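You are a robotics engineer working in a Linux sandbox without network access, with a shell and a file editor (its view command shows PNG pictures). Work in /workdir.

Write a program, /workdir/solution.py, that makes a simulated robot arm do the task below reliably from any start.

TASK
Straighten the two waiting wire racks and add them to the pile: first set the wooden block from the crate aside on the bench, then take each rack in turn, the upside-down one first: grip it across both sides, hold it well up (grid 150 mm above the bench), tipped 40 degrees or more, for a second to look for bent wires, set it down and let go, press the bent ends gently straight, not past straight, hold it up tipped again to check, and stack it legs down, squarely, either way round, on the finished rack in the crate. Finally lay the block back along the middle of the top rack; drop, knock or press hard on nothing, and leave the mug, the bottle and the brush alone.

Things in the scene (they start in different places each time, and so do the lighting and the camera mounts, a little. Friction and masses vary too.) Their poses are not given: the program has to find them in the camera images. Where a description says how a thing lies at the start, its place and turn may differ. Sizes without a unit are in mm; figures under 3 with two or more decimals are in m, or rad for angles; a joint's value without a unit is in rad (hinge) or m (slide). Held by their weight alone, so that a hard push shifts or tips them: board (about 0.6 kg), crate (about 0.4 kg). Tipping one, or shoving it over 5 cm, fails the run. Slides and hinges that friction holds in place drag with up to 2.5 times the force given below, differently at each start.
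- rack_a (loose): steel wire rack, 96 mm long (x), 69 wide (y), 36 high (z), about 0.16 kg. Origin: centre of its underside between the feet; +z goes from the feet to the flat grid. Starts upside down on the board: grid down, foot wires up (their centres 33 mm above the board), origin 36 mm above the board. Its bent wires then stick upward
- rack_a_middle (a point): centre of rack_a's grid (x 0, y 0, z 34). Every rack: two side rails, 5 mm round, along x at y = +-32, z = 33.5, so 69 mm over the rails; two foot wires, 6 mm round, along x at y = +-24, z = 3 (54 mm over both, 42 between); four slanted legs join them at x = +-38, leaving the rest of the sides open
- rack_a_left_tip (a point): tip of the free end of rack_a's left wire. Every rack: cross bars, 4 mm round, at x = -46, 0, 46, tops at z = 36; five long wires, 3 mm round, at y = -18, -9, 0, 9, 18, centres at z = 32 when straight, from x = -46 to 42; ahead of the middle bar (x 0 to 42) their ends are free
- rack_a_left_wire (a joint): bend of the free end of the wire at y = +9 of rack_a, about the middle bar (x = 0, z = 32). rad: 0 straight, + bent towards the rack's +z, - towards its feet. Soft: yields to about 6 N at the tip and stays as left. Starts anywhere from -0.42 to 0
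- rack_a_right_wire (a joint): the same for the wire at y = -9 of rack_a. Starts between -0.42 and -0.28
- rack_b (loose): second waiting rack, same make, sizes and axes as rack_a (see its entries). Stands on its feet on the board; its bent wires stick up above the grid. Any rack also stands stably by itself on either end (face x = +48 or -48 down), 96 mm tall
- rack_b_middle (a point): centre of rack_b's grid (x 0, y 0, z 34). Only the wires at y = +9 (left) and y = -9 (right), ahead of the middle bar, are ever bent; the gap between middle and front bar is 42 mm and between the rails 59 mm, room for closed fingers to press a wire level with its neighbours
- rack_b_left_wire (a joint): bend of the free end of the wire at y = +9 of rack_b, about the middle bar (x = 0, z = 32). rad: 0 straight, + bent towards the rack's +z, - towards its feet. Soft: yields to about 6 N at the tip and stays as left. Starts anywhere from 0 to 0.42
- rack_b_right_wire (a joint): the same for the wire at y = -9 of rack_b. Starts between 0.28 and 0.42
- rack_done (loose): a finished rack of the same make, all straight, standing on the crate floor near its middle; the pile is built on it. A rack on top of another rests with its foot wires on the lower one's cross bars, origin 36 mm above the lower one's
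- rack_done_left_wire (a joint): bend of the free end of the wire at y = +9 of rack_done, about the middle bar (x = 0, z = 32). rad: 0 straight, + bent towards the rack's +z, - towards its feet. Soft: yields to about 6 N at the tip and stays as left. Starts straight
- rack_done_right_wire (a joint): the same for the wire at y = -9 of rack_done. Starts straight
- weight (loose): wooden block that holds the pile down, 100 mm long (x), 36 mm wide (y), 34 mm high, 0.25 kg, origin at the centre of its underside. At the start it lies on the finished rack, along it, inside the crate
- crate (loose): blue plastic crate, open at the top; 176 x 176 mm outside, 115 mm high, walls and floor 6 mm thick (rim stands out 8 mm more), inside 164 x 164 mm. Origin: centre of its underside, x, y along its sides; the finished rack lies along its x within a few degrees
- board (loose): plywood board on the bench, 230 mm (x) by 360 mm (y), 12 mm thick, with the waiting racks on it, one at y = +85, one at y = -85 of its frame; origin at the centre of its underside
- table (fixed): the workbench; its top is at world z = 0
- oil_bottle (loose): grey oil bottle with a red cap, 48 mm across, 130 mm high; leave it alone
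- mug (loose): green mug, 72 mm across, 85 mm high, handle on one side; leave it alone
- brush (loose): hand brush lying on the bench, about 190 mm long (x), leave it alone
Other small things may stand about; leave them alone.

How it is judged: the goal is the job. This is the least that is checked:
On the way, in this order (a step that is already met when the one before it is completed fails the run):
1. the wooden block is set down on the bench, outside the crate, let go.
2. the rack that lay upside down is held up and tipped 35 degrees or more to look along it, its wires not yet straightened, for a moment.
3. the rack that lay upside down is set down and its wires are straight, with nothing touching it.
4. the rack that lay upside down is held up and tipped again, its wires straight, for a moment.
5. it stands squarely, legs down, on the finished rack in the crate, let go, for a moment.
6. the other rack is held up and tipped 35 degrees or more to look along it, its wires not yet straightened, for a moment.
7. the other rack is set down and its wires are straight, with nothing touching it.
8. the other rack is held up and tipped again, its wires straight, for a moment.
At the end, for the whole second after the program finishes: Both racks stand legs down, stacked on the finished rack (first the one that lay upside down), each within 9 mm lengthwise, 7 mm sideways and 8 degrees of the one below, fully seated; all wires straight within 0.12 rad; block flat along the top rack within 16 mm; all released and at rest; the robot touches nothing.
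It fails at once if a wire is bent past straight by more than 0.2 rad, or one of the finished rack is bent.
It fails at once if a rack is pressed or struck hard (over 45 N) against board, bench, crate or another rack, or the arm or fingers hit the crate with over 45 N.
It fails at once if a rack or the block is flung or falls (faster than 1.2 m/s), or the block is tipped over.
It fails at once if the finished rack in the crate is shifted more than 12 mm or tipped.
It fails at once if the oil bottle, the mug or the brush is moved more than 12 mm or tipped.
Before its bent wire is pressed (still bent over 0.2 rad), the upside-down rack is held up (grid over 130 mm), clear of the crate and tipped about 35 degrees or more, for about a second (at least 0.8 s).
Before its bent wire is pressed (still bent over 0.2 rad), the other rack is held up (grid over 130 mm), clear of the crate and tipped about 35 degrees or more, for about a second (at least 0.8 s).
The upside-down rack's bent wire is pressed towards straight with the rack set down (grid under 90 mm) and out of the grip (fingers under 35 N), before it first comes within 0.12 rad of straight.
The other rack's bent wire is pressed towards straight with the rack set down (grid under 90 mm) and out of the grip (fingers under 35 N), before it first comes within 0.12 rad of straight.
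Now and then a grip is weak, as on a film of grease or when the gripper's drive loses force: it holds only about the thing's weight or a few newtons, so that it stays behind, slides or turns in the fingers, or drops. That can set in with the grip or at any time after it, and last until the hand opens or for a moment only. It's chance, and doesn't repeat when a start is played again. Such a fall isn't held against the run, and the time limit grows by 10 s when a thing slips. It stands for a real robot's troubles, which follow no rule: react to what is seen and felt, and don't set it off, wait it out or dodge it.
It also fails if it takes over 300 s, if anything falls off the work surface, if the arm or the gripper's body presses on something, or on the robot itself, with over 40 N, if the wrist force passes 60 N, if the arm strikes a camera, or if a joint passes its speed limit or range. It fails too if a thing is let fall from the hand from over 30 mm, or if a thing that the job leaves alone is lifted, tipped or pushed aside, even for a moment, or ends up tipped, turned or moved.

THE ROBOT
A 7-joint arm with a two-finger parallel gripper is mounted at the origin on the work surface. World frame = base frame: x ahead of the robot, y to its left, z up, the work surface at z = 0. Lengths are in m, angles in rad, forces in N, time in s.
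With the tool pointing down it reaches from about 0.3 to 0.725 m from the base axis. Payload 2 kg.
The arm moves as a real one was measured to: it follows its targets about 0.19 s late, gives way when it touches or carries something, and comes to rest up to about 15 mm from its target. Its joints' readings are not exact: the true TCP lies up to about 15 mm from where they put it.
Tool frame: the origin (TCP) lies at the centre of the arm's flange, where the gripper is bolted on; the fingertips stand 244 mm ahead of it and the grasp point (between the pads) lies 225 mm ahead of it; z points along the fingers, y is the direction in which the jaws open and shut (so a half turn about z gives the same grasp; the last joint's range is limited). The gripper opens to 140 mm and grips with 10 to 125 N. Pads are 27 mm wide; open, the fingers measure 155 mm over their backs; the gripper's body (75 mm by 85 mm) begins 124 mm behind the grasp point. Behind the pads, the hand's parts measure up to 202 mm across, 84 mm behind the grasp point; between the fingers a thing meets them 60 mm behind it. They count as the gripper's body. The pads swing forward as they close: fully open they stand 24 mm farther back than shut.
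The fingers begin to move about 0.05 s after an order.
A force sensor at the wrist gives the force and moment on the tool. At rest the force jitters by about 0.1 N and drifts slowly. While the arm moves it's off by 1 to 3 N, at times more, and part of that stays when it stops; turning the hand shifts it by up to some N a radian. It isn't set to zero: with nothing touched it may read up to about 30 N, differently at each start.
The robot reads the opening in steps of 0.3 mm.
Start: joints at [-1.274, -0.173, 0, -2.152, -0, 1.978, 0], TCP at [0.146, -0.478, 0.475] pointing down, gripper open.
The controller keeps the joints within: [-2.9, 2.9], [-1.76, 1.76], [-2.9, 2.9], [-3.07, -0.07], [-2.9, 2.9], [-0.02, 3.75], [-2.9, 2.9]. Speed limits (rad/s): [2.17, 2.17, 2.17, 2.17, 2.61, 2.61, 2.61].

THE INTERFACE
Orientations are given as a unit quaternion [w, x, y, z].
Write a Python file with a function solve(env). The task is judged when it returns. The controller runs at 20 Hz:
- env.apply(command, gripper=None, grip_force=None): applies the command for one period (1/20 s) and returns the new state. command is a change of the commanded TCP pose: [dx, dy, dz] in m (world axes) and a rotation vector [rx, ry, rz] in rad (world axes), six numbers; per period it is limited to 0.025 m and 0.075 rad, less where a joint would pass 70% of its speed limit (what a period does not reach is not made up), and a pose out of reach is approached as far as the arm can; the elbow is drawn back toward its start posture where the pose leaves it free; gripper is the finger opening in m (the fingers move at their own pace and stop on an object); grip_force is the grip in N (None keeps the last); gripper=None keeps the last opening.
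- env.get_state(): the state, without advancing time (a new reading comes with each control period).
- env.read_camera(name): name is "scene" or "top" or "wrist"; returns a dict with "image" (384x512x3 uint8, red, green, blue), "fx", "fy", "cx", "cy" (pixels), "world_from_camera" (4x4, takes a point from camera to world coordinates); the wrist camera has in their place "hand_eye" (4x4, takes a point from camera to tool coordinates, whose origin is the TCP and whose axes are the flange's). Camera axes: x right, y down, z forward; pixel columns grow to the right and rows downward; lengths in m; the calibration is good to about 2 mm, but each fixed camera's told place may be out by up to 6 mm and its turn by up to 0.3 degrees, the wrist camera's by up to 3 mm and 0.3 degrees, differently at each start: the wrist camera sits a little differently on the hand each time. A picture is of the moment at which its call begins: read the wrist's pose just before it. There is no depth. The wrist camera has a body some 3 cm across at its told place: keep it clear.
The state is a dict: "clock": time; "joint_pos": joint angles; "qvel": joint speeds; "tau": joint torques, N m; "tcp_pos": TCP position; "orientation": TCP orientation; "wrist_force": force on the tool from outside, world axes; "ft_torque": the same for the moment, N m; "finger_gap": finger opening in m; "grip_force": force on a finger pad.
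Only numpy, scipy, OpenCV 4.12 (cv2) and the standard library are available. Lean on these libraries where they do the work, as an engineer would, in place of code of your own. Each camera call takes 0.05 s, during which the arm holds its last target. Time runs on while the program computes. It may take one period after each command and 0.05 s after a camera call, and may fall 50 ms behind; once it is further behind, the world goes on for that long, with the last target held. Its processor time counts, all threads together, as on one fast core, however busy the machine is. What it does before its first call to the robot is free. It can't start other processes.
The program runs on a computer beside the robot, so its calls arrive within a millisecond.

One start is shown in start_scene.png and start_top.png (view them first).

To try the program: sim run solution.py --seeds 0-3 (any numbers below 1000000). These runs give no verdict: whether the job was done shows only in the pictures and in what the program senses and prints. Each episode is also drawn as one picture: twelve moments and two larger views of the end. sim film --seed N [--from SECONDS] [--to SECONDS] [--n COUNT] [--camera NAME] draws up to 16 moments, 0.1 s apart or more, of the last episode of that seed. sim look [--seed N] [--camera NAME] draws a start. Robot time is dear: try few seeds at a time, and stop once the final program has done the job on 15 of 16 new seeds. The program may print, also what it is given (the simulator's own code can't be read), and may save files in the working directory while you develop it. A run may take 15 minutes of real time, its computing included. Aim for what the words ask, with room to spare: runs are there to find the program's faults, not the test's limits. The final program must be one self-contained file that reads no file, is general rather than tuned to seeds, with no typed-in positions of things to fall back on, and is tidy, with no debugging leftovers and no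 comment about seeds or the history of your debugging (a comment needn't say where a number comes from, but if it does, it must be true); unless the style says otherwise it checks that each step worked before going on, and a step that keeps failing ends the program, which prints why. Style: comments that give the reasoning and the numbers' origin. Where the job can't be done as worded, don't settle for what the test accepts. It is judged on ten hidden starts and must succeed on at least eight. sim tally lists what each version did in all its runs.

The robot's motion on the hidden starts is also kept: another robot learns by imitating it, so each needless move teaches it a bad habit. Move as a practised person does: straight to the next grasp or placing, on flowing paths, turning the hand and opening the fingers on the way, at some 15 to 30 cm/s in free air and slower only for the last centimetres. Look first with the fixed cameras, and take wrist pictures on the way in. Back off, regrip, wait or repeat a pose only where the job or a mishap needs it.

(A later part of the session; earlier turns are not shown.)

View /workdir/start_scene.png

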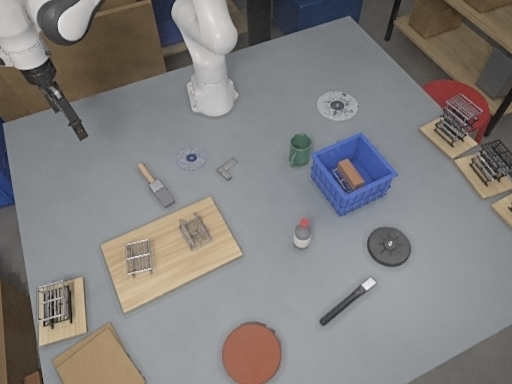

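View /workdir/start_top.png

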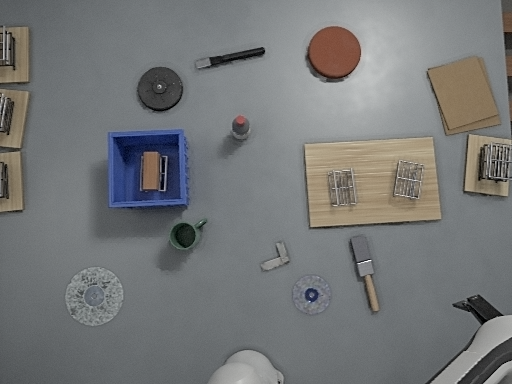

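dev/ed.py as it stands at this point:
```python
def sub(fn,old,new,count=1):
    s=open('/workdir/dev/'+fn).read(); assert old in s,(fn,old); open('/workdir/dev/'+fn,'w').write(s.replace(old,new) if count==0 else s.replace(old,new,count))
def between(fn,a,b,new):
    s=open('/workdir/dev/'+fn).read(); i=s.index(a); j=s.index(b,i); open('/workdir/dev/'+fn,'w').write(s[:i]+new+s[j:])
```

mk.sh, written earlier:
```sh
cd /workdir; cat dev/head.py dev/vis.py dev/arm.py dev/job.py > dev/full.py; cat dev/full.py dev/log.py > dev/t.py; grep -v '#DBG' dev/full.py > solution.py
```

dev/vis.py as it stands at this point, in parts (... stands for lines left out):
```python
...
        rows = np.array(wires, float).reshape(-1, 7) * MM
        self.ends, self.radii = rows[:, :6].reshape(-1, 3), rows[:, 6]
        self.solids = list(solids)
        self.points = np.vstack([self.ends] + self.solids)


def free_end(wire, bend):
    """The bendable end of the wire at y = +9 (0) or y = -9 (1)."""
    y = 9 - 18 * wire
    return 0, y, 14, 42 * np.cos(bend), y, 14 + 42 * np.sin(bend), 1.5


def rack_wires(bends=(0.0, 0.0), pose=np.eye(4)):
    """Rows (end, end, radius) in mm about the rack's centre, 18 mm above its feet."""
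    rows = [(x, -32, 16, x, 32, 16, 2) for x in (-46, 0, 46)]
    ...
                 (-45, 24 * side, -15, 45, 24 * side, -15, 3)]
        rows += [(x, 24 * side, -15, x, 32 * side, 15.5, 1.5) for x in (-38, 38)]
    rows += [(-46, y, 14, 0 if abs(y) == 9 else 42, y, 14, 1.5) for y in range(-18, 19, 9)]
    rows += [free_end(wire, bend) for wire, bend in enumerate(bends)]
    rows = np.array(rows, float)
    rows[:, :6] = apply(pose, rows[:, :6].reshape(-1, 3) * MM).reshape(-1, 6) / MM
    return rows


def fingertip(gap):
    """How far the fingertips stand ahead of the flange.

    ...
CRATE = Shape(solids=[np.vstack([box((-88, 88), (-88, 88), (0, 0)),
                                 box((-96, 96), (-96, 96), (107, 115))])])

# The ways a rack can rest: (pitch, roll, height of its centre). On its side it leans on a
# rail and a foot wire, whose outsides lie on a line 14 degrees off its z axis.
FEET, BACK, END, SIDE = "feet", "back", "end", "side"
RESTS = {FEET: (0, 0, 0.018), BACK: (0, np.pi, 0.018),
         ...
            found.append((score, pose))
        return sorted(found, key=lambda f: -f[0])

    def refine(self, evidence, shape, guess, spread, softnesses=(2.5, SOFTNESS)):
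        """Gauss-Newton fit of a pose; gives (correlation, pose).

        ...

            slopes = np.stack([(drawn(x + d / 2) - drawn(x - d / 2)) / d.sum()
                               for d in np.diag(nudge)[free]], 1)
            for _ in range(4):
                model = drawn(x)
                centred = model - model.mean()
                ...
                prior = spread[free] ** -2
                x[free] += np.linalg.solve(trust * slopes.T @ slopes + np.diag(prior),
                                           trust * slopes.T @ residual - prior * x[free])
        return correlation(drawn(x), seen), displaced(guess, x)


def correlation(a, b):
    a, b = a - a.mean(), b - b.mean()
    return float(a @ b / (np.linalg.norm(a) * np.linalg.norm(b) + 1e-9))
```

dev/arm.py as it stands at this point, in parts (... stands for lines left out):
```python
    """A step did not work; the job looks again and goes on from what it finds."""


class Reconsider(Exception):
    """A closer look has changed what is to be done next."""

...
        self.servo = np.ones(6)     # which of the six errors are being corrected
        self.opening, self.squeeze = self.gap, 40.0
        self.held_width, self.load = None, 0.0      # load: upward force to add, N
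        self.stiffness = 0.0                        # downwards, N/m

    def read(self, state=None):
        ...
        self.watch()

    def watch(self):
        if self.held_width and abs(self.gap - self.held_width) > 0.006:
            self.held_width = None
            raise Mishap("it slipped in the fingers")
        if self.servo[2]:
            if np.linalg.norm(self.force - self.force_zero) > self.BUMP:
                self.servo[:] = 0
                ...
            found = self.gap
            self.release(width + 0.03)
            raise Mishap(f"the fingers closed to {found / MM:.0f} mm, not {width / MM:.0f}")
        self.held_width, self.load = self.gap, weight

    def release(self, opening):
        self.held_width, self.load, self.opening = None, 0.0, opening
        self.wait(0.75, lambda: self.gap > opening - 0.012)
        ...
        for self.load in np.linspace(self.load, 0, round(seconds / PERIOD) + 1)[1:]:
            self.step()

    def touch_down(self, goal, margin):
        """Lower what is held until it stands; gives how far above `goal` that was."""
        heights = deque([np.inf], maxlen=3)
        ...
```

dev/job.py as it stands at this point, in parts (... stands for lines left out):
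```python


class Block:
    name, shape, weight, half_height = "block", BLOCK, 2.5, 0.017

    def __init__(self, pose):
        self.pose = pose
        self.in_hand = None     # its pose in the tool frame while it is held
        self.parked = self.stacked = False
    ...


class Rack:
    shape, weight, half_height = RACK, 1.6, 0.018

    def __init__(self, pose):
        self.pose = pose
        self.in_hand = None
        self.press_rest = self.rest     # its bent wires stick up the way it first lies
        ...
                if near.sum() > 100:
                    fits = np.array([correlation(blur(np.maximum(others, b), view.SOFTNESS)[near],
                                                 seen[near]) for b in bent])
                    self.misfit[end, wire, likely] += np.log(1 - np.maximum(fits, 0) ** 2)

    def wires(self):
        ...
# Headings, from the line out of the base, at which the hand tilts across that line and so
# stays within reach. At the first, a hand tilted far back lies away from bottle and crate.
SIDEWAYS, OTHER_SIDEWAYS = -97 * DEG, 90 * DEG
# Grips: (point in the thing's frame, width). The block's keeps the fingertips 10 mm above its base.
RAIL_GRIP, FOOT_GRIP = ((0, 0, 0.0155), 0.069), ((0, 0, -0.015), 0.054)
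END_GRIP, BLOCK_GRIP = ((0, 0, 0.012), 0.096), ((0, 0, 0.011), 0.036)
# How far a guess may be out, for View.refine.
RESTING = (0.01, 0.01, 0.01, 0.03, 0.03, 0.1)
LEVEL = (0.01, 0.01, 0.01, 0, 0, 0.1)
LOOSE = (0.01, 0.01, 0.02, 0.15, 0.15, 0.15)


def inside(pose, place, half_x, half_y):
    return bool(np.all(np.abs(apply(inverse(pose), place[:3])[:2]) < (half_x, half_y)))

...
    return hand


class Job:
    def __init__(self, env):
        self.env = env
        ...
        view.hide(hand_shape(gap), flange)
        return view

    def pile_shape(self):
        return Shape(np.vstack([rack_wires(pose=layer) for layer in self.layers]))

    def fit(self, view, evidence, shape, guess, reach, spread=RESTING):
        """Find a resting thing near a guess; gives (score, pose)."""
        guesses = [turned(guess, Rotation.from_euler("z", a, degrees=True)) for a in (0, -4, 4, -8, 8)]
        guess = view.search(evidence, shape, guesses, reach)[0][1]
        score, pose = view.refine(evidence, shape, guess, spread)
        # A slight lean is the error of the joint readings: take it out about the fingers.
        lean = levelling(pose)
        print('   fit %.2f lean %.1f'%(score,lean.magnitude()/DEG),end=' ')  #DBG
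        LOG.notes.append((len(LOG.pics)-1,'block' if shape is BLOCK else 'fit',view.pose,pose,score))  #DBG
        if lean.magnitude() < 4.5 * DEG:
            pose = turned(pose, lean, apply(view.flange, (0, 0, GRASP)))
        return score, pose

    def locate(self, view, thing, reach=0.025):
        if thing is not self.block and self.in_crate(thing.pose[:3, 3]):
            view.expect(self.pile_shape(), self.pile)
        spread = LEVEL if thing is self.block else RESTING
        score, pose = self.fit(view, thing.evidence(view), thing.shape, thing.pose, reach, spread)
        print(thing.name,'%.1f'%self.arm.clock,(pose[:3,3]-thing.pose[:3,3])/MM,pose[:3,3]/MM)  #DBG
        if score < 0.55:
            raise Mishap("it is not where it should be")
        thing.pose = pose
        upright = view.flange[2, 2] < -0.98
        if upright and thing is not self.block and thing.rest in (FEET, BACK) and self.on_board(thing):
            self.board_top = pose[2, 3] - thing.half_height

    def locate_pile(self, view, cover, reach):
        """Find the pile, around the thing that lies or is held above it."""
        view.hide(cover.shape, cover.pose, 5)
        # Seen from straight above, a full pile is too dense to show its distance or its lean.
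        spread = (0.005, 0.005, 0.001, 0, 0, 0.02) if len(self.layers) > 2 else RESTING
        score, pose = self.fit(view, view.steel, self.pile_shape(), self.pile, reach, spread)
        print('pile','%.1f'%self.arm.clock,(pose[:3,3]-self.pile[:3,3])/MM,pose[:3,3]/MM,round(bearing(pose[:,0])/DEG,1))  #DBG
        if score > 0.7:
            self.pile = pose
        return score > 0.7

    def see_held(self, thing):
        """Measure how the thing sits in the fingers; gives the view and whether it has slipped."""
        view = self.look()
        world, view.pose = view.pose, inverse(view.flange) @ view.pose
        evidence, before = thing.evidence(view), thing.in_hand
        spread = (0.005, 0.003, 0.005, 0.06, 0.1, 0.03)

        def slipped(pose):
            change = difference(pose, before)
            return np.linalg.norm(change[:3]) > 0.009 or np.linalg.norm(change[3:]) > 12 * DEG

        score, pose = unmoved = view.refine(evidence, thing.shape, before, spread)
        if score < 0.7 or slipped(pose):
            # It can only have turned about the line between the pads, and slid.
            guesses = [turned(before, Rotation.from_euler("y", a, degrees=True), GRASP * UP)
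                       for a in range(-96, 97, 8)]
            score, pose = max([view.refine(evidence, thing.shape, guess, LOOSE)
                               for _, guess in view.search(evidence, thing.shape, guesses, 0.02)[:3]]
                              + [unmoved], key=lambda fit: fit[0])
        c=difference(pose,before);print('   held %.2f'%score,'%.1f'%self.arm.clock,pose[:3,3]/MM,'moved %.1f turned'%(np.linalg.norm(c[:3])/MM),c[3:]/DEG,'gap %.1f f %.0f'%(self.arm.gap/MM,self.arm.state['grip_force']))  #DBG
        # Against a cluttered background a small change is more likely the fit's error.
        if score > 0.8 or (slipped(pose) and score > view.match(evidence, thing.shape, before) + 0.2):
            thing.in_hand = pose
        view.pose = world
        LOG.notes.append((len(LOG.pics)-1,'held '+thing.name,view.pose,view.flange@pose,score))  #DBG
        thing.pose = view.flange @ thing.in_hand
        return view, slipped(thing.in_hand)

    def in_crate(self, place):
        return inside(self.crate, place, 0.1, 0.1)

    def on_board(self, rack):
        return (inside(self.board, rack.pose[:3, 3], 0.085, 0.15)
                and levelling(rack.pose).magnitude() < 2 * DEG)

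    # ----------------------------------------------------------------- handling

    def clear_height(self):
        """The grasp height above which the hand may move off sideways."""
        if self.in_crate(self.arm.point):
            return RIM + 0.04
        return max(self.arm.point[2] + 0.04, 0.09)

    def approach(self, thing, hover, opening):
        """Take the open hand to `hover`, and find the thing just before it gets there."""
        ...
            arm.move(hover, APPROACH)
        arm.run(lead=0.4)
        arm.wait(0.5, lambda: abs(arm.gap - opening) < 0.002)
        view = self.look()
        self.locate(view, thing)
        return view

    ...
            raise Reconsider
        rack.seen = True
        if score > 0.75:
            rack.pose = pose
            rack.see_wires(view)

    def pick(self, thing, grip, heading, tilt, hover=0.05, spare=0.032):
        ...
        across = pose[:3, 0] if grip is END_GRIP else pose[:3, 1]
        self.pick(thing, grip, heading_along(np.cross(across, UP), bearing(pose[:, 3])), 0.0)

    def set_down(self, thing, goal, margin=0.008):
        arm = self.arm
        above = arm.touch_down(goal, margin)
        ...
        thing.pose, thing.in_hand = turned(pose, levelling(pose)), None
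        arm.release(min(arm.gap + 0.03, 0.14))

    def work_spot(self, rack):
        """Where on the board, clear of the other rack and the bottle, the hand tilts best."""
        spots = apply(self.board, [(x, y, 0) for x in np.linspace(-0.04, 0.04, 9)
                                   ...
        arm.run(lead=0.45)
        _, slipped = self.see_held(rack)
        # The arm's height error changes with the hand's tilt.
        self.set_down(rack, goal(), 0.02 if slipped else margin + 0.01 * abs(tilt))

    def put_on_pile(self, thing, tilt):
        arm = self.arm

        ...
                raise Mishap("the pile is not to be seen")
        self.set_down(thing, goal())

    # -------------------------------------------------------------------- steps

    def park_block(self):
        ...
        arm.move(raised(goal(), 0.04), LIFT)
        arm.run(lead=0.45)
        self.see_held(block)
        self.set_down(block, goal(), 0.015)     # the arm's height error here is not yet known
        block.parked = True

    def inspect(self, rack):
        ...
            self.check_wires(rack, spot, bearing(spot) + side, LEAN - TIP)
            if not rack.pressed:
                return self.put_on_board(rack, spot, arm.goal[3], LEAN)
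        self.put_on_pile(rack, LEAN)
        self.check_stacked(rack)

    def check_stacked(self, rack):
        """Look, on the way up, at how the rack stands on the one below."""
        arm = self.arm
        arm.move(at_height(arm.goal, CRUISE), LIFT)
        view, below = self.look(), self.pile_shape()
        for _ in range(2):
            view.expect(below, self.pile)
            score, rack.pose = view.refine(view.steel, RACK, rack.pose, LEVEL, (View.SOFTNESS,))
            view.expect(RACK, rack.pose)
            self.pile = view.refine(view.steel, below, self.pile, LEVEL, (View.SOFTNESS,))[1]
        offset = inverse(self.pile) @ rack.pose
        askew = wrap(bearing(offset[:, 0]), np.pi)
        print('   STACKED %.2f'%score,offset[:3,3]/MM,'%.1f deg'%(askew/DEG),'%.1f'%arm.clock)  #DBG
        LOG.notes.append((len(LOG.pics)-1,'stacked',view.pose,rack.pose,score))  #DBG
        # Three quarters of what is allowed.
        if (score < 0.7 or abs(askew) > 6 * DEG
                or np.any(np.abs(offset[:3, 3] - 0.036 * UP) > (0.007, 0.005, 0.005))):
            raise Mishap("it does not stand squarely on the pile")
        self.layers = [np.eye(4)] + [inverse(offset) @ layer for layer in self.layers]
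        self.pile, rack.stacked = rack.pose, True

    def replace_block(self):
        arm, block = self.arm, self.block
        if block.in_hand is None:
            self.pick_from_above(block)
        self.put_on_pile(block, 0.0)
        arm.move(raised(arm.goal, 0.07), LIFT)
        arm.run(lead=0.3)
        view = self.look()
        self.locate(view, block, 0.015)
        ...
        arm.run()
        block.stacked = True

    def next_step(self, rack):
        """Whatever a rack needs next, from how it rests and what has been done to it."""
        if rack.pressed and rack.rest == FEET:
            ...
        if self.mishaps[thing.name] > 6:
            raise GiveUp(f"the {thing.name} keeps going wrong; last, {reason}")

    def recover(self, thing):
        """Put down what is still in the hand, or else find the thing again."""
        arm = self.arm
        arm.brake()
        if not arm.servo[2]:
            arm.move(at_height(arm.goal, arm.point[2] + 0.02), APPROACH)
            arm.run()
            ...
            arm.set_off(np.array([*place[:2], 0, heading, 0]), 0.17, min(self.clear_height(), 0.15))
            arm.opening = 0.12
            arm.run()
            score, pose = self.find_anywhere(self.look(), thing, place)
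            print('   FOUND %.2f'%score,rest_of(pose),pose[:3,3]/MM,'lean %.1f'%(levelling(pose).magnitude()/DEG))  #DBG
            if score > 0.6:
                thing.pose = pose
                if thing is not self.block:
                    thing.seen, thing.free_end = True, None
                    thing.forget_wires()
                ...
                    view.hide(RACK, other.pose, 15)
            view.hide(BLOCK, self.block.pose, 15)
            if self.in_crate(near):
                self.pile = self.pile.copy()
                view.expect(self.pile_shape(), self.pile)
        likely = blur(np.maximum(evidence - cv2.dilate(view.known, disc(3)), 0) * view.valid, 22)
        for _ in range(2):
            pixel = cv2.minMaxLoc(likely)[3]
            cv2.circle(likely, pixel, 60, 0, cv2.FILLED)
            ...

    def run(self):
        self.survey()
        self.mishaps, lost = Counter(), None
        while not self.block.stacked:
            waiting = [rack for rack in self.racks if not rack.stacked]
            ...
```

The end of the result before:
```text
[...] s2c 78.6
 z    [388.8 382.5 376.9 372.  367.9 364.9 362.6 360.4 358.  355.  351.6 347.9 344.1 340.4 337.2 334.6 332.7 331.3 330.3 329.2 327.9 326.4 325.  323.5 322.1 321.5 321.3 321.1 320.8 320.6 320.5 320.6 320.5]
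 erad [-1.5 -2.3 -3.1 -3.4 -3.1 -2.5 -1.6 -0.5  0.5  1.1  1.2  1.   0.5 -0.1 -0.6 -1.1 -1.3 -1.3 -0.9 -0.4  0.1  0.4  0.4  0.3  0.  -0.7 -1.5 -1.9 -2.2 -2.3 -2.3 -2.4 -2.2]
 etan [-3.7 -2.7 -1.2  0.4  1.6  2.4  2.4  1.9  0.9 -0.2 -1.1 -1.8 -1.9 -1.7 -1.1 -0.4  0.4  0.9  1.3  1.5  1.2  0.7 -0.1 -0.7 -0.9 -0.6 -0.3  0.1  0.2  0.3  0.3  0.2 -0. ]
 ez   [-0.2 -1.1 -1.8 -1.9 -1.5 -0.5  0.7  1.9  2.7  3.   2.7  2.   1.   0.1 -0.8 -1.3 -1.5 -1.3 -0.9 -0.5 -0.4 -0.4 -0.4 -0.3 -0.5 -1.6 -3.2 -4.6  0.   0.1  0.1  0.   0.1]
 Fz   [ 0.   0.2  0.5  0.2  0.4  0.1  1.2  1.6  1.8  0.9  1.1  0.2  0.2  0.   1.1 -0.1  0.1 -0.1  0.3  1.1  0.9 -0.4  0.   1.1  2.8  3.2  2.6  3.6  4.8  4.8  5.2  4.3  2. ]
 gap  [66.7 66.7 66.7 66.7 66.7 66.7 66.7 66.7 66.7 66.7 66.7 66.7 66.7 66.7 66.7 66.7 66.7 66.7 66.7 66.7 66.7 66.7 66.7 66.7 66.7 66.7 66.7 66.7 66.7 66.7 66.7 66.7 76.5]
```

```bash
cd /workdir && cat > dev/e2.py <<'E'
from ed import *
# ---------------- vis
sub('vis.py','''        self.points = np.vstack([self.ends] + self.solids)

''','''        self.points = np.vstack([self.ends] + self.solids)

    def wires_at(self, pose):
        """Its wires as rows for another shape, in which it has this pose."""
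        return np.c_[apply(pose, self.ends).reshape(-1, 6), self.radii] / MM

''')
sub('vis.py','def rack_wires(bends=(0.0, 0.0), pose=np.eye(4)):','def rack_wires(bends=(0.0, 0.0)):')
between('vis.py','    rows += [free_end(wire, bend) for','def fingertip','''    return rows + [free_end(wire, bend) for wire, bend in enumerate(bends)]


''')
between('vis.py','    def refine(self','            for _ in range(4):','''    def refine(self, evidence, shape, guess, spread):
        """Fit a pose; gives (correlation, pose).

        `spread` is how far the guess may be out along and about the world's axes.
        """
        score, change = self.solve(evidence, lambda x: shape, guess, spread, (2.5, self.SOFTNESS))
        return score, displaced(guess, change)

    def refine_pair(self, rack, spread, shape, pose, play):
        """Fit a rack and wires seen through it; `play` is the spread between the two."""
        def other(x):
            return inverse(rack) @ displaced(pose, x[6:])

        def both(x):
            return Shape(np.vstack([rack_wires(), shape.wires_at(other(x))]))

        score, change = self.solve(self.steel, both, rack, spread + play, (1.8,))
        found = displaced(rack, change[:6])
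        return score, found, found @ other(change)

    def solve(self, evidence, shape_of, guess, spread, softnesses):
        """Gauss-Newton on the picture. Six unknowns move the shape; any more may alter it."""
        spread = np.array(spread, float)
        x, free = np.zeros_like(spread), np.flatnonzero(spread)
        window = self.window(shape_of(x), guess, 14)
        valid = self.crop(self.valid, window) > 0
        if valid.sum() < 100:
            return 0.0, x
        pixel = np.linalg.norm(guess[:3, 3] - self.pose[:3, 3]) / self.focal[0]
        size = np.ptp(shape_of(x).points, axis=0).max() / 2
        nudge = 0.7 * pixel * np.resize([1, 1, 2, 2 / size, 2 / size, 1 / size], len(x))

        for softness in softnesses:
            seen = self.crop(evidence, window)
            if softness > self.SOFTNESS:
                seen = blur(seen, np.sqrt(softness ** 2 - self.SOFTNESS ** 2))
            seen = seen[valid]

            def drawn(x):
                return self.render(shape_of(x), displaced(guess, x[:6]), window, softness)[valid]

            slopes = np.stack([(drawn(x + d / 2) - drawn(x - d / 2)) / d.sum()
                               for d in np.diag(nudge)[free]], 1)
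''')
sub('vis.py','return correlation(drawn(x), seen), displaced(guess, x)','return correlation(drawn(x), seen), x')
sub('vis.py','''def correlation(a, b):
''','''def correlation(a, b):
    if not a.size:
        return 0.0
''')
# ---------------- arm
sub('arm.py','''class Reconsider''','''class WeakGrip(Mishap):
    """The thing slides in the fingers as soon as it is lifted."""


class Reconsider''')
sub('arm.py','''        self.stiffness = 0.0 ''','''        self.gripped_at, self.slack = None, 0       # slack: periods of low grip force in a row
        self.stiffness = 0.0 ''')
sub('arm.py','''        if self.held_width and abs(self.gap - self.held_width) > 0.006:
            self.held_width = None
            raise Mishap("it slipped in the fingers")
''','''        if self.held_width:
            # While a thing slides in the pads, their force reads half of the order or less.
            self.slack = self.slack + 1 if self.state["grip_force"] < 0.6 * self.squeeze else 0
            if self.slack > 1 and np.linalg.norm(self.point - self.gripped_at[:3]) < 0.025:
                self.held_width = None
                raise WeakGrip("the grip is weak")
            if abs(self.gap - self.held_width) > 0.006:
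                self.held_width = None
                raise Mishap("it slipped in the fingers")
''')
sub('arm.py','''        self.held_width, self.load = self.gap, weight
''','''        self.held_width, self.load = self.gap, weight
        self.gripped_at, self.slack = self.goal.copy(), 0
''')
between('arm.py','    def touch_down','    def press','''    def touch_down(self, goal, margin, overrun=0.030):
        """Lower what is held until it stands; gives whether that was felt."""
        heights, felt = deque([np.inf], maxlen=3), False
        for force in self.creep_down(goal, margin, overrun):
            heights.append(self.point[2])
            # Force alone is too noisy in motion: the hand must also have stopped sinking.
            felt = force > 15 or (force > 3.5 and heights[0] - heights[-1] < 0.001)
            if felt:
                break
        self.ease_off(0.1)
        print('   touch %d %.1f'%(felt,(self.point[2]-goal[2])/MM),self.error[:2]/MM,'%.1f'%self.clock)  #DBG
        return felt

''')
# ---------------- job
sub('job.py','np.log(1 - np.maximum(fits, 0) ** 2)','np.log(1.05 - np.maximum(fits, 0) ** 2)')
sub('job.py','END_GRIP, BLOCK_GRIP = ((0, 0, 0.012), 0.096), ((0, 0, 0.011), 0.036)','END_GRIP, BLOCK_GRIP = ((0, 0, 0.012), 0.096), ((0, 0, 0.013), 0.036)')
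sub('job.py',"The block's keeps the fingertips 10 mm above its base.","The block's keeps leaning fingertips 7 mm\n# above its base.")
sub('job.py','''LOOSE = (0.01, 0.01, 0.02, 0.15, 0.15, 0.15)
''','''LOOSE = (0.01, 0.01, 0.02, 0.15, 0.15, 0.15)
CLOSE = (0.003, 0.003, 0.003, 0.02, 0.02, 0.02)
SEATED = (0.003, 0.003, 0.0005, 0, 0, 0.03)
''')
between('job.py','    def pile_shape','    def see_held','''    def pile_shape(self):
        return Shape(np.vstack([RACK.wires_at(layer) for layer in self.layers]))

    def hide_near_walls(self, view):
        """Leave out the crate's walls that stand between the camera and the pile."""
        for quarter in range(4):
            side = self.crate @ frame(yaw=quarter * np.pi / 2)
            if apply(inverse(side), view.pose[:3, 3])[0] > 0.08:
                view.hide(WALL, side, 15)

    def fit(self, view, evidence, shape, guess, reach, spread=RESTING):
        """Find a resting thing near a guess; gives (score, pose)."""
        turns = (0,) if spread is CLOSE else (0, -4, 4, -8, 8)
        guesses = [turned(guess, Rotation.from_euler("z", a, degrees=True)) for a in turns]
        guess = view.search(evidence, shape, guesses, reach)[0][1]
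        score, pose = view.refine(evidence, shape, guess, spread)
        print('   fit %.2f lean %.1f'%(score,levelling(pose).magnitude()/DEG),end=' ')  #DBG
        LOG.notes.append((len(LOG.pics)-1,'block' if shape is BLOCK else 'fit',view.pose,pose,score))  #DBG
        return score, pose

    @staticmethod
    def level(view, pose):
        """A slight lean is the error of the joint readings: take it out about the fingers."""
        lean, fingers = levelling(pose), apply(view.flange, GRASP * UP)
        if lean.magnitude() > 4.5 * DEG:
            return pose
        view.pose = turned(view.pose, lean, fingers)
        return turned(pose, lean, fingers)

    def locate(self, view, thing, reach=0.025):
        if thing is not self.block and self.in_crate(thing.pose[:3, 3]):
            view.expect(self.pile_shape(), self.pile)
        spread = LEVEL if thing is self.block else RESTING
        score, pose = self.fit(view, thing.evidence(view), thing.shape, thing.pose, reach, spread)
        print(thing.name,'%.1f'%self.arm.clock,(pose[:3,3]-thing.pose[:3,3])/MM,pose[:3,3]/MM)  #DBG
        if score < thing.least_score:
            raise Mishap("it is not where it should be")
        thing.pose = self.level(view, pose)
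        upright = view.flange[2, 2] < -0.98
        if upright and thing is not self.block and thing.rest in (FEET, BACK) and self.on_board(thing):
            self.board_top = thing.pose[2, 3] - thing.half_height

    def locate_pile(self, view, cover, reach):
        """Find the pile, around the thing that lies or is held above it."""
        view.hide(cover.shape, cover.pose, 5)
        self.hide_near_walls(view)
        # A full pile is too dense to search widely, and it has just been seen from here.
        spread = CLOSE if len(self.layers) > 2 else RESTING
        score, pose = self.fit(view, view.steel, self.pile_shape(), self.pile, reach, spread)
        print('pile','%.1f'%self.arm.clock,(pose[:3,3]-self.pile[:3,3])/MM,pose[:3,3]/MM,round(bearing(pose[:,0])/DEG,1))  #DBG
        if score > 0.8:
            self.move_pile(self.level(view, pose))
        return score > 0.8

    def move_pile(self, pose):
        """The pile seems to move as the error of the joint readings changes; so does the crate."""
        self.crate[:3, 3] += pose[:3, 3] - self.pile[:3, 3]
        self.pile = pose

    def see_on_pile(self, rack, seated):
        """Measure a rack and the pile below it in one picture; gives its pose on the pile."""
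        view = self.look()
        self.hide_near_walls(view)
        if rack.in_hand is not None:
            rack.pose = view.flange @ rack.in_hand
        pile = self.pile.copy()
        if seated:
            pile = turned(pile, levelling(rack.pose).inv(), rack.pose[:3, 3])
            pile[:3, 3] += pile[:3, 2] * ((inverse(pile) @ rack.pose)[2, 3] - 2 * rack.half_height)
        score, pose, pile = view.refine_pair(rack.pose, CLOSE, self.pile_shape(), pile,
                                             SEATED if seated else CLOSE)
        offset = inverse(pile) @ pose
        print('   PAIR %.2f seated %d held %d'%(score,seated,rack.in_hand is not None),offset[:3,3]/MM,'%.1f deg'%(wrap(bearing(offset[:, 0]), np.pi)/DEG),'pile moved',(pile-self.pile)[:3,3]/MM,'%.1f'%self.arm.clock)  #DBG
        LOG.notes.append((len(LOG.pics)-1,'pair',view.pose,pile,score))  #DBG
        if score < 0.75:
            raise Mishap("it does not sit level over the pile")
        rack.pose = pose
        if rack.in_hand is not None:
            rack.in_hand = inverse(view.flange) @ pose
        self.move_pile(turned(pile, levelling(pile), apply(view.flange, GRASP * UP)))
        return offset

''')
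sub('job.py','''        spread = (0.005, 0.003, 0.005, 0.06, 0.1, 0.03)

''','''
''')
sub('job.py','view.refine(evidence, thing.shape, before, spread)','view.refine(evidence, thing.shape, before, thing.play)')
sub('job.py','''        if score > 0.8 or (slipped(pose) and score > view.match(evidence, thing.shape, before) + 0.2):''','''        if score > 0.8 or (slipped(pose) and score > max(view.match(evidence, thing.shape, before) + 0.2, 0.6)):''')
sub('job.py','''"block", BLOCK, 2.5, 0.017
''','''"block", BLOCK, 2.5, 0.017
    least_score = 0.8
    play = (0.005, 0, 0.003, 0, 0.03, 0)    # in the hand: flat pads hold its flat sides square
''')
sub('job.py','''RACK, 1.6, 0.018
''','''RACK, 1.6, 0.018
    least_score = 0.55
    play = (0.005, 0.003, 0.005, 0.06, 0.1, 0.03)
''')
sub('vis.py','''
# The ways a rack''','''WALL = Shape(solids=[box((82, 96), (-96, 96), (0, 115))])

# The ways a rack''')
sub('job.py','''            rack.pose = pose
            rack.see_wires(view)''','''            rack.pose = self.level(view, pose)
            rack.see_wires(view)''')
between('job.py','    def set_down','    def work_spot','''    def lower(self, goal, margin=0.008):
        if not self.arm.touch_down(goal, margin):
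            self.arm.servo[:] = 1
            raise Mishap("nothing was felt underneath")

    def let_go(self, thing):
        arm = self.arm
        pose = arm.flange @ thing.in_hand
        thing.pose, thing.in_hand = turned(pose, levelling(pose)), None
        arm.release(min(arm.gap + 0.03, 0.14))

''')
sub('job.py','''        self.set_down(rack, goal(), 0.02 if slipped else margin + 0.01 * abs(tilt))
''','''        self.lower(goal(), 0.02 if slipped else margin + 0.01 * abs(tilt))
        self.let_go(rack)
''')
sub('job.py','''        self.set_down(block, goal(), 0.015)     # the arm's height error here is not yet known
''','''        self.lower(goal(), 0.015)       # the arm's height error here is not yet known
        self.let_go(block)
''')
between('job.py','    def put_on_pile','    # -------------------------------------------------------------------- steps','''    def put_on_pile(self, thing):
        arm = self.arm

        def goal():
            centre = self.pile[:3, 3] + (Rack.half_height + thing.half_height) * UP
            if thing is self.block:
                # The top rack is best supported on the side that it is shifted to.
                centre[:2] -= (self.pile[:3, :3] @ self.layers[1][:3, 3])[:2]
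            # Measured: as it takes the touch, the arm yields 2.3 mm away from its base.
            centre[:2] *= 1 - 0.0023 / np.hypot(*centre[:2])
            return placing(thing, centre, heading_along(self.pile[:, 0], bearing(centre)), LEAN)

        def look(reach):
            view, _ = self.see_held(thing)
            if rest_of(flange_frame(goal()) @ thing.in_hand) != FEET or abs(goal()[4] - LEAN) > 15 * DEG:
                raise Mishap("it turned in the fingers")
            return self.locate_pile(view, thing, reach)

        found = False
        if not self.in_crate(arm.point):
            top = CRUISE if thing is self.block else FLY
            arm.set_off(goal(), top, min(self.clear_height(), top - 0.03))
            arm.run_near(goal(), 0.07)
            found = look(0.025)
        arm.move(raised(goal(), 0.04), LIFT)
        arm.run(lead=0.55)
        if not (look(0.012) or found):
            arm.run()
            if not look(0.025):
                raise Mishap("the pile is not to be seen")
        if thing is not self.block:
            arm.move(raised(goal(), 0.014), APPROACH)
            arm.run(lead=0.2)
            self.see_on_pile(thing, seated=False)
        self.lower(goal())
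        for _ in range(0 if thing is self.block else 2):
            if squarely(self.see_on_pile(thing, seated=True), 0.7):
                break
            arm.servo[:], arm.load = 1, thing.weight
            arm.move(raised(arm.goal, 0.005), APPROACH)
            arm.run(lead=0.1)
            self.lower(goal(), 0.005)
        self.let_go(thing)

''')
sub('job.py','''class Job:''','''def squarely(offset, share=1.0):
    """Whether a rack stands well on another.

    Sideways and in angle that is two thirds of what is allowed. Lengthwise it is far less:
    3.5 mm out, its feet miss an end bar, and it would see-saw under the block.
    """
    errors = np.abs([*offset[:2, 3], wrap(bearing(offset[:, 0]), np.pi)])
    return bool(np.all(errors < share * np.array([0.0035, 0.0047, 5.3 * DEG])))


class Job:''')
sub('job.py','self.put_on_pile(rack, LEAN)','self.put_on_pile(rack)')
between('job.py','    def check_stacked','    def next_step','''    def check_stacked(self, rack):
        """Look, on the way up, at how the rack stands on the one below."""
        self.arm.move(at_height(self.arm.goal, CRUISE), LIFT)
        offset = self.see_on_pile(rack, seated=True)
        if not squarely(offset):
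            raise Mishap("it does not stand squarely on the pile")
        self.layers = [np.eye(4)] + [inverse(offset) @ layer for layer in self.layers]
        self.pile, rack.stacked = self.pile @ offset, True

    def replace_block(self):
        arm, block = self.arm, self.block
        if block.in_hand is None:
            self.pick(block, BLOCK_GRIP, heading_along(block.pose[:, 0], bearing(block.pose[:, 3])), LEAN)
        self.put_on_pile(block)
        arm.move(raised(arm.goal, 0.07), LIFT)
        arm.run(lead=0.3)
        view = self.look()
        self.locate(view, block, 0.015)
        if not self.locate_pile(view, block, 0.008):
            raise GiveUp("the pile has given way under the block")
        offset = inverse(self.pile) @ block.pose
        print('   BLOCK',offset[:3,3]/MM,'%.1f deg'%(wrap(bearing(offset[:, 0]), np.pi)/DEG))  #DBG
        if np.hypot(*offset[:2, 3]) > 0.011 or abs(wrap(bearing(offset[:, 0]), np.pi)) > 10 * DEG:
            raise Mishap("it does not lie along the middle of the pile")
        arm.run()
        block.stacked = True

''')
sub('job.py','''    def recover(self, thing):
        """Put down what is still in the hand, or else find the thing again."""
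        arm = self.arm
        arm.brake()
''','''    def put_back(self, thing):
        """Undo a lift that has hardly begun, and open the hand for a fresh grip."""
        arm = self.arm
        arm.brake(0.15)
        # It may have slid all the way, so the hand feels its way down, no lower than it was.
        arm.touch_down(arm.gripped_at, max(arm.goal[2] - arm.gripped_at[2], 0.003), 0.001)
        thing.in_hand = None
        arm.release(min(arm.gap + 0.03, 0.14))

    def recover(self, thing):
        """Put down what is still in the hand, or else find the thing again."""
        arm = self.arm
        arm.brake()
''')
between('job.py','        self.mishaps, lost = Counter(), None','def solve','''        self.mishaps, mishap = Counter(), None
        while not self.block.stacked:
            if not mishap:
                waiting = [rack for rack in self.racks if not rack.stacked]
                thing = waiting[0] if waiting and self.block.parked else self.block
            try:
                if isinstance(mishap, WeakGrip):
                    self.put_back(thing)
                elif mishap:
                    self.recover(thing)
                elif thing is not self.block:
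                    self.next_step(thing)
                elif waiting:
                    self.park_block()
                else:
                    self.replace_block()
                mishap = None
            except Reconsider:
                mishap = None
            except Mishap as latest:
                mishap = latest
                self.note(thing, mishap)


''')
sub('job.py','''            if score > 0.6:
                thing.pose = pose
''','''            if score > thing.least_score + 0.1:
                thing.pose = self.level(view, pose)
''')
sub('job.py','''            score, pose = self.find_anywhere(self.look(), thing, place)
''','''            view = self.look()
            score, pose = self.find_anywhere(view, thing, place)
''')
sub('job.py','''                self.pile = self.pile.copy()
''','')
sub('job.py','''        likely = blur(np.maximum(evidence - cv2.dilate(view.known, disc(3)), 0) * view.valid, 22)
''','''        (pixel,), ((depth,),) = view.project(near[None] * (1, 1, 0))
        about = cv2.circle(np.zeros_like(evidence), np.rint(pixel).astype(int).tolist(),
                           int(0.15 * view.focal[0] / depth), 1.0, cv2.FILLED)
        likely = blur(np.maximum(evidence - cv2.dilate(view.known, disc(3)), 0) * view.valid * about, 22)
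''')
E
cd dev && python3 e2.py && cd .. && sh dev/mk.sh && python3 -m pyflakes dev/full.py 2>/dev/null | grep -v LOG; sim run dev/t.py --seeds 3
```

```text
seed 3: ran (88.75 s)
  peaks (forces smoothed over 0.04 s; joint_speed as a share of its limit): {'wrist_N': 22.96, 'joint_speed': 0.66}
  printed:
    tag 6600
    survey [0.4759 0.352 ] [array([ 0.5089, -0.4157]), array([ 0.482 , -0.2439])] [array([ 0.843 , -0.1882,  0.125 ]), array([ 0.6988, -0.0247,  0.125 ])] [ 0.4984 -0.04    0.    ] [-0.9558 -0.9294  0.115 ]
       fit 0.99 lean 0.0 block 4.0 [12.8573 -2.2817  5.8633] [488.8344 344.3984  64.8633]
       fit 0.87 lean 3.3 pile 4.0 [ 7.2915 -1.6743  4.816 ] [483.2685 345.0057  28.816 ] 3.2
       grasp err [0.2191 0.2228 0.4353] [-0.0039  0.0652 -0.0394] 5.1
       held 1.00 8.8 [ -4.0121  -0.0552 244.1939] moved 9.0 turned [-0.3231  0.2368  0.3324] gap 34.1 f 40
       touch 1 -1.5 [-1.4713  0.174 ] 10.1
       fit 0.93 lean 2.1    fit 0.70 lean 8.1 glance
       fit 0.94 lean 3.1 upside-down rack 12.9 [ 2.3139 -2.9388  1.2087] [ 508.9982 -422.9583   31.5602]
       grasp err [-0.024  -0.4265 -0.641 ] [-0.0142  0.0997 -0.0004] 13.8
       held 0.84 17.5 [ -4.5257   0.6931 238.7671] moved 4.9 turned [-0.6978  1.3856 -0.1849] gap 51.5 f 40
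       held 0.84 18.2 [ -4.4323   0.5889 238.2138] moved 0.6 turned [-0.1336 -0.8424  0.1061] gap 51.5 f 40
       hold: tip 50 grid z 202
       held 0.93 19.7 [ -4.6653   0.3611 237.7644] moved 0.6 turned [-1.1805  0.4452 -0.0751] gap 51.5 f 40
       touch 1 3.9 [-0.8783  0.8862] 20.8
       fit 0.95 lean 2.3 upside-down rack 21.1 [-0.7889  0.143  -3.2415] [ 475.8514 -395.5315   31.9722]
       wires 0 [0.12 0.3 ] [ 1.2048  1.0164  0.2764 -4.361 ]
       press: stop -0.4 gave 15.5 limit 19.2 force 19.9 lat [1.7919 0.8901] 24.2
       fit 0.95 lean 2.3 upside-down rack 25.0 [ 0.2091 -0.4696  0.008 ] [ 475.9555 -395.3814   32.1265]
       press: stop -1.1 gave 4.2 limit 20.0 force 20.5 lat [0.5146 0.2923] 27.9
       fit 0.95 lean 2.1 upside-down rack 29.8 [-6.0201 -0.6982 -4.7522] [ 469.9446 -395.7216   28.2126]
       grasp err [-2.7493 -0.7637 -0.3302] [ 0.0983 -0.0824 -0.0273] 30.6
       held 0.88 32.9 [  6.9708  -0.1475 242.8639] moved 0.4 turned [-0.6122  1.7309  0.3201] gap 51.5 f 42
       held 0.88 33.6 [  7.2804  -0.0818 243.431 ] moved 0.6 turned [-0.0243 -0.3009  0.0382] gap 51.5 f 42
       hold: tip 52 grid z 185
       wires 0 [-0. -0.] [0. 0. 0. 0.]
       held 0.48 35.2 [ -6.7377   2.8229 244.6852] moved 14.4 turned [-1.7955 12.1689  4.1939] gap 51.5 f 42
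       touch 1 2.1 [-0.8335  2.0283] 36.7
       fit 0.79 lean 1.8 upside-down rack 38.8 [-11.9198   2.1125  -8.8586] [ 464.9074 -395.0114   56.2513]
       grasp err [-1.3819 -0.2678 -2.558 ] [ 0.1334  0.3629 -0.1649] 40.5
       held 0.88 44.5 [ -1.582   -0.0758 241.803 ] moved 0.9 turned [-0.3563  0.8892  0.2127] gap 66.4 f 43
       fit 0.95 lean 1.7 pile 44.6 [-1.7127 -6.9392 -3.8315] [482.8594 346.742   27.8348] 4.1
       held 0.77 45.2 [ -1.3396   0.0401 242.957 ] moved 1.2 turned [-0.4604  0.1805 -0.2437] gap 66.4 f 43
       fit 0.97 lean 1.4 pile 45.2 [ 0.1776 -1.1373 -3.2952] [481.0499 350.7825  26.9527] 4.3
       PAIR 0.94 seated 0 held 1 [ 1.9978 -0.1813 53.1482] -0.6 deg pile moved [ 0.038  -0.0844  0.3241] 46.0
       touch 1 -0.4 [-1.6371 -0.7332] 47.0
       PAIR 0.95 seated 1 held 1 [-0.4455 -1.0562 34.8545] 0.0 deg pile moved [0.744  0.6716 0.9892] 47.1
       PAIR 0.95 seated 1 held 0 [-1.3174 -0.9419 34.9688] -0.1 deg pile moved [0.4293 0.2702 0.1374] 47.4
       fit 0.94 lean 2.9    fit 0.60 lean 0.7 glance
       fit 0.95 lean 2.4 standing rack 50.8 [ 2.509  -5.3188  3.3025] [ 485.463  -250.0335   31.2226]
       grasp err [-0.7619  0.2868 -0.687 ] [ 0.0544  0.0883 -0.041 ] 51.6
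    52.2 s, standing rack: the grip is weak
       touch 0 4.9 [-0.7108  0.1157] 53.1
       fit 0.95 lean 2.5 standing rack 53.8 [ 1.9485 -1.2063  1.4959] [ 485.5604 -247.2038   32.2869]
       grasp err [0.3088 0.1864 1.044 ] [ 0.0643 -0.0948 -0.0998] 54.6
       held 0.88 57.3 [  1.1141   0.1269 239.0537] moved 1.5 turned [-0.6291  0.7332  0.2049] gap 66.7 f 41
       held 0.87 58.0 [  0.96     0.1211 238.8141] moved 0.3 turned [-0.0003 -0.3547 -0.0453] gap 66.7 f 41
       hold: tip 50 grid z 216
       held 0.93 59.5 [  0.7837   0.0386 238.0411] moved 0.8 turned [-0.3523  0.3485 -0.0856] gap 66.7 f 41
       touch 1 2.1 [-0.6494  0.6807] 60.6
       fit 0.94 lean 1.4 standing rack 61.0 [ 0.1918  0.132  -0.4306] [ 504.3339 -252.4106   33.8825]
       wires 0 [0.06 0.36] [ 0.7777  7.8381  0.     -3.6241]
       press: stop -2.2 gave 14.8 limit 21.3 force 21.5 lat [-1.8345 -2.2914] 64.2
       fit 0.96 lean 1.3 standing rack 65.0 [ 0.6151 -0.8231 -0.6893] [ 504.8749 -252.9133   33.2088]
       press: stop -1.4 gave 3.9 limit 20.0 force 20.0 lat [ 0.2826 -0.9608] 67.8
       fit 0.96 lean 1.2 standing rack 69.2 [-1.195  -2.1543 -1.2451] [ 502.9165 -254.6189   32.0821]
       grasp err [-1.0945 -0.5883  0.2809] [ 0.2859 -0.0287 -0.1001] 70.0
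       held 0.97 72.2 [ -6.4409  -0.0908 239.8752] moved 0.9 turned [-0.749  -0.9148 -0.0162] gap 66.4 f 41
       held 0.97 73.0 [ -6.4437  -0.0901 239.914 ] moved 0.0 turned [-0.0161 -0.0047 -0.0075] gap 66.4 f 41
       hold: tip 51 grid z 215
       wires 0 [0.03 0.  ] [0.0544 0.     0.     0.    ]
       held 0.80 75.7 [ -7.3015  -0.1678 238.8548] moved 1.4 turned [-0.1317 -1.7387  0.2867] gap 66.4 f 41
       fit 0.90 lean 1.9 pile 75.8 [ 6.3987 -3.1636 -2.1838] [481.272  347.7391  60.823 ] -175.8
       held 0.70 76.2 [ -6.7876   0.0604 240.4453] moved 1.7 turned [-0.0464  0.9162 -0.2142] gap 66.4 f 41
       fit 0.94 lean 1.2 pile 76.3 [3.2743 2.2638 1.5516] [479.3924 349.9746  62.2428] -175.5
       PAIR 0.90 seated 0 held 1 [ 2.168   3.0471 57.5395] 0.5 deg pile moved [ 1.1512  1.8421 -2.6335] 77.0
       touch 1 4.2 [-1.8662 -1.2032] 77.8
       PAIR 0.90 seated 1 held 1 [-1.9854 -0.9456 36.4143] -0.1 deg pile moved [-1.1178 -1.1144  3.5682] 78.0
       PAIR 0.91 seated 1 held 0 [-2.1656 -0.6268 36.2688] 0.1 deg pile moved [ 0.6377  0.1133 -0.3107] 78.3
       fit 0.99 lean 0.0 block 80.8 [ 2.7127  1.9764 -0.8664] [502.6211 -38.1726  14.6708]
       grasp err [-2.6932 -0.548  -1.0528] [ 0.2484 -0.4988 -0.1171] 82.0
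       held 0.94 84.7 [ -7.3563   0.     239.2235] moved 2.8 turned [ 0.     -2.3616  0.    ] gap 34.1 f 47
       fit 0.89 lean 1.6 pile 84.8 [ 3.5687 -1.0108 -0.59  ] [480.7376 350.7752  98.4542] 4.1
       held 0.93 84.9 [ -6.4306   0.     239.2169] moved 0.9 turned [ 0.     -1.1339 -0.    ] gap 34.1 f 47
       fit 0.91 lean 1.6 pile 85.0 [2.0249 0.361  1.4813] [480.2095 350.666   99.701 ] 4.3
       touch 1 -3.0 [-1.2795 -2.0426] 86.3
       fit 0.95 lean 0.0 block 87.2 [-19.8284  -2.1838  -9.691 ] [459.4441 350.0141 122.1482]
       fit 0.84 lean 4.0 pile 87.3 [-4.7173 -0.0489 -1.5167] [472.9334 350.6423  98.2719] 3.7
       BLOCK [-7.1266 -2.9339 23.2794] 1.2 deg
    Done.
seed 3 drawn, picture: /workdir/pics/film_10_3.png
1 run
```

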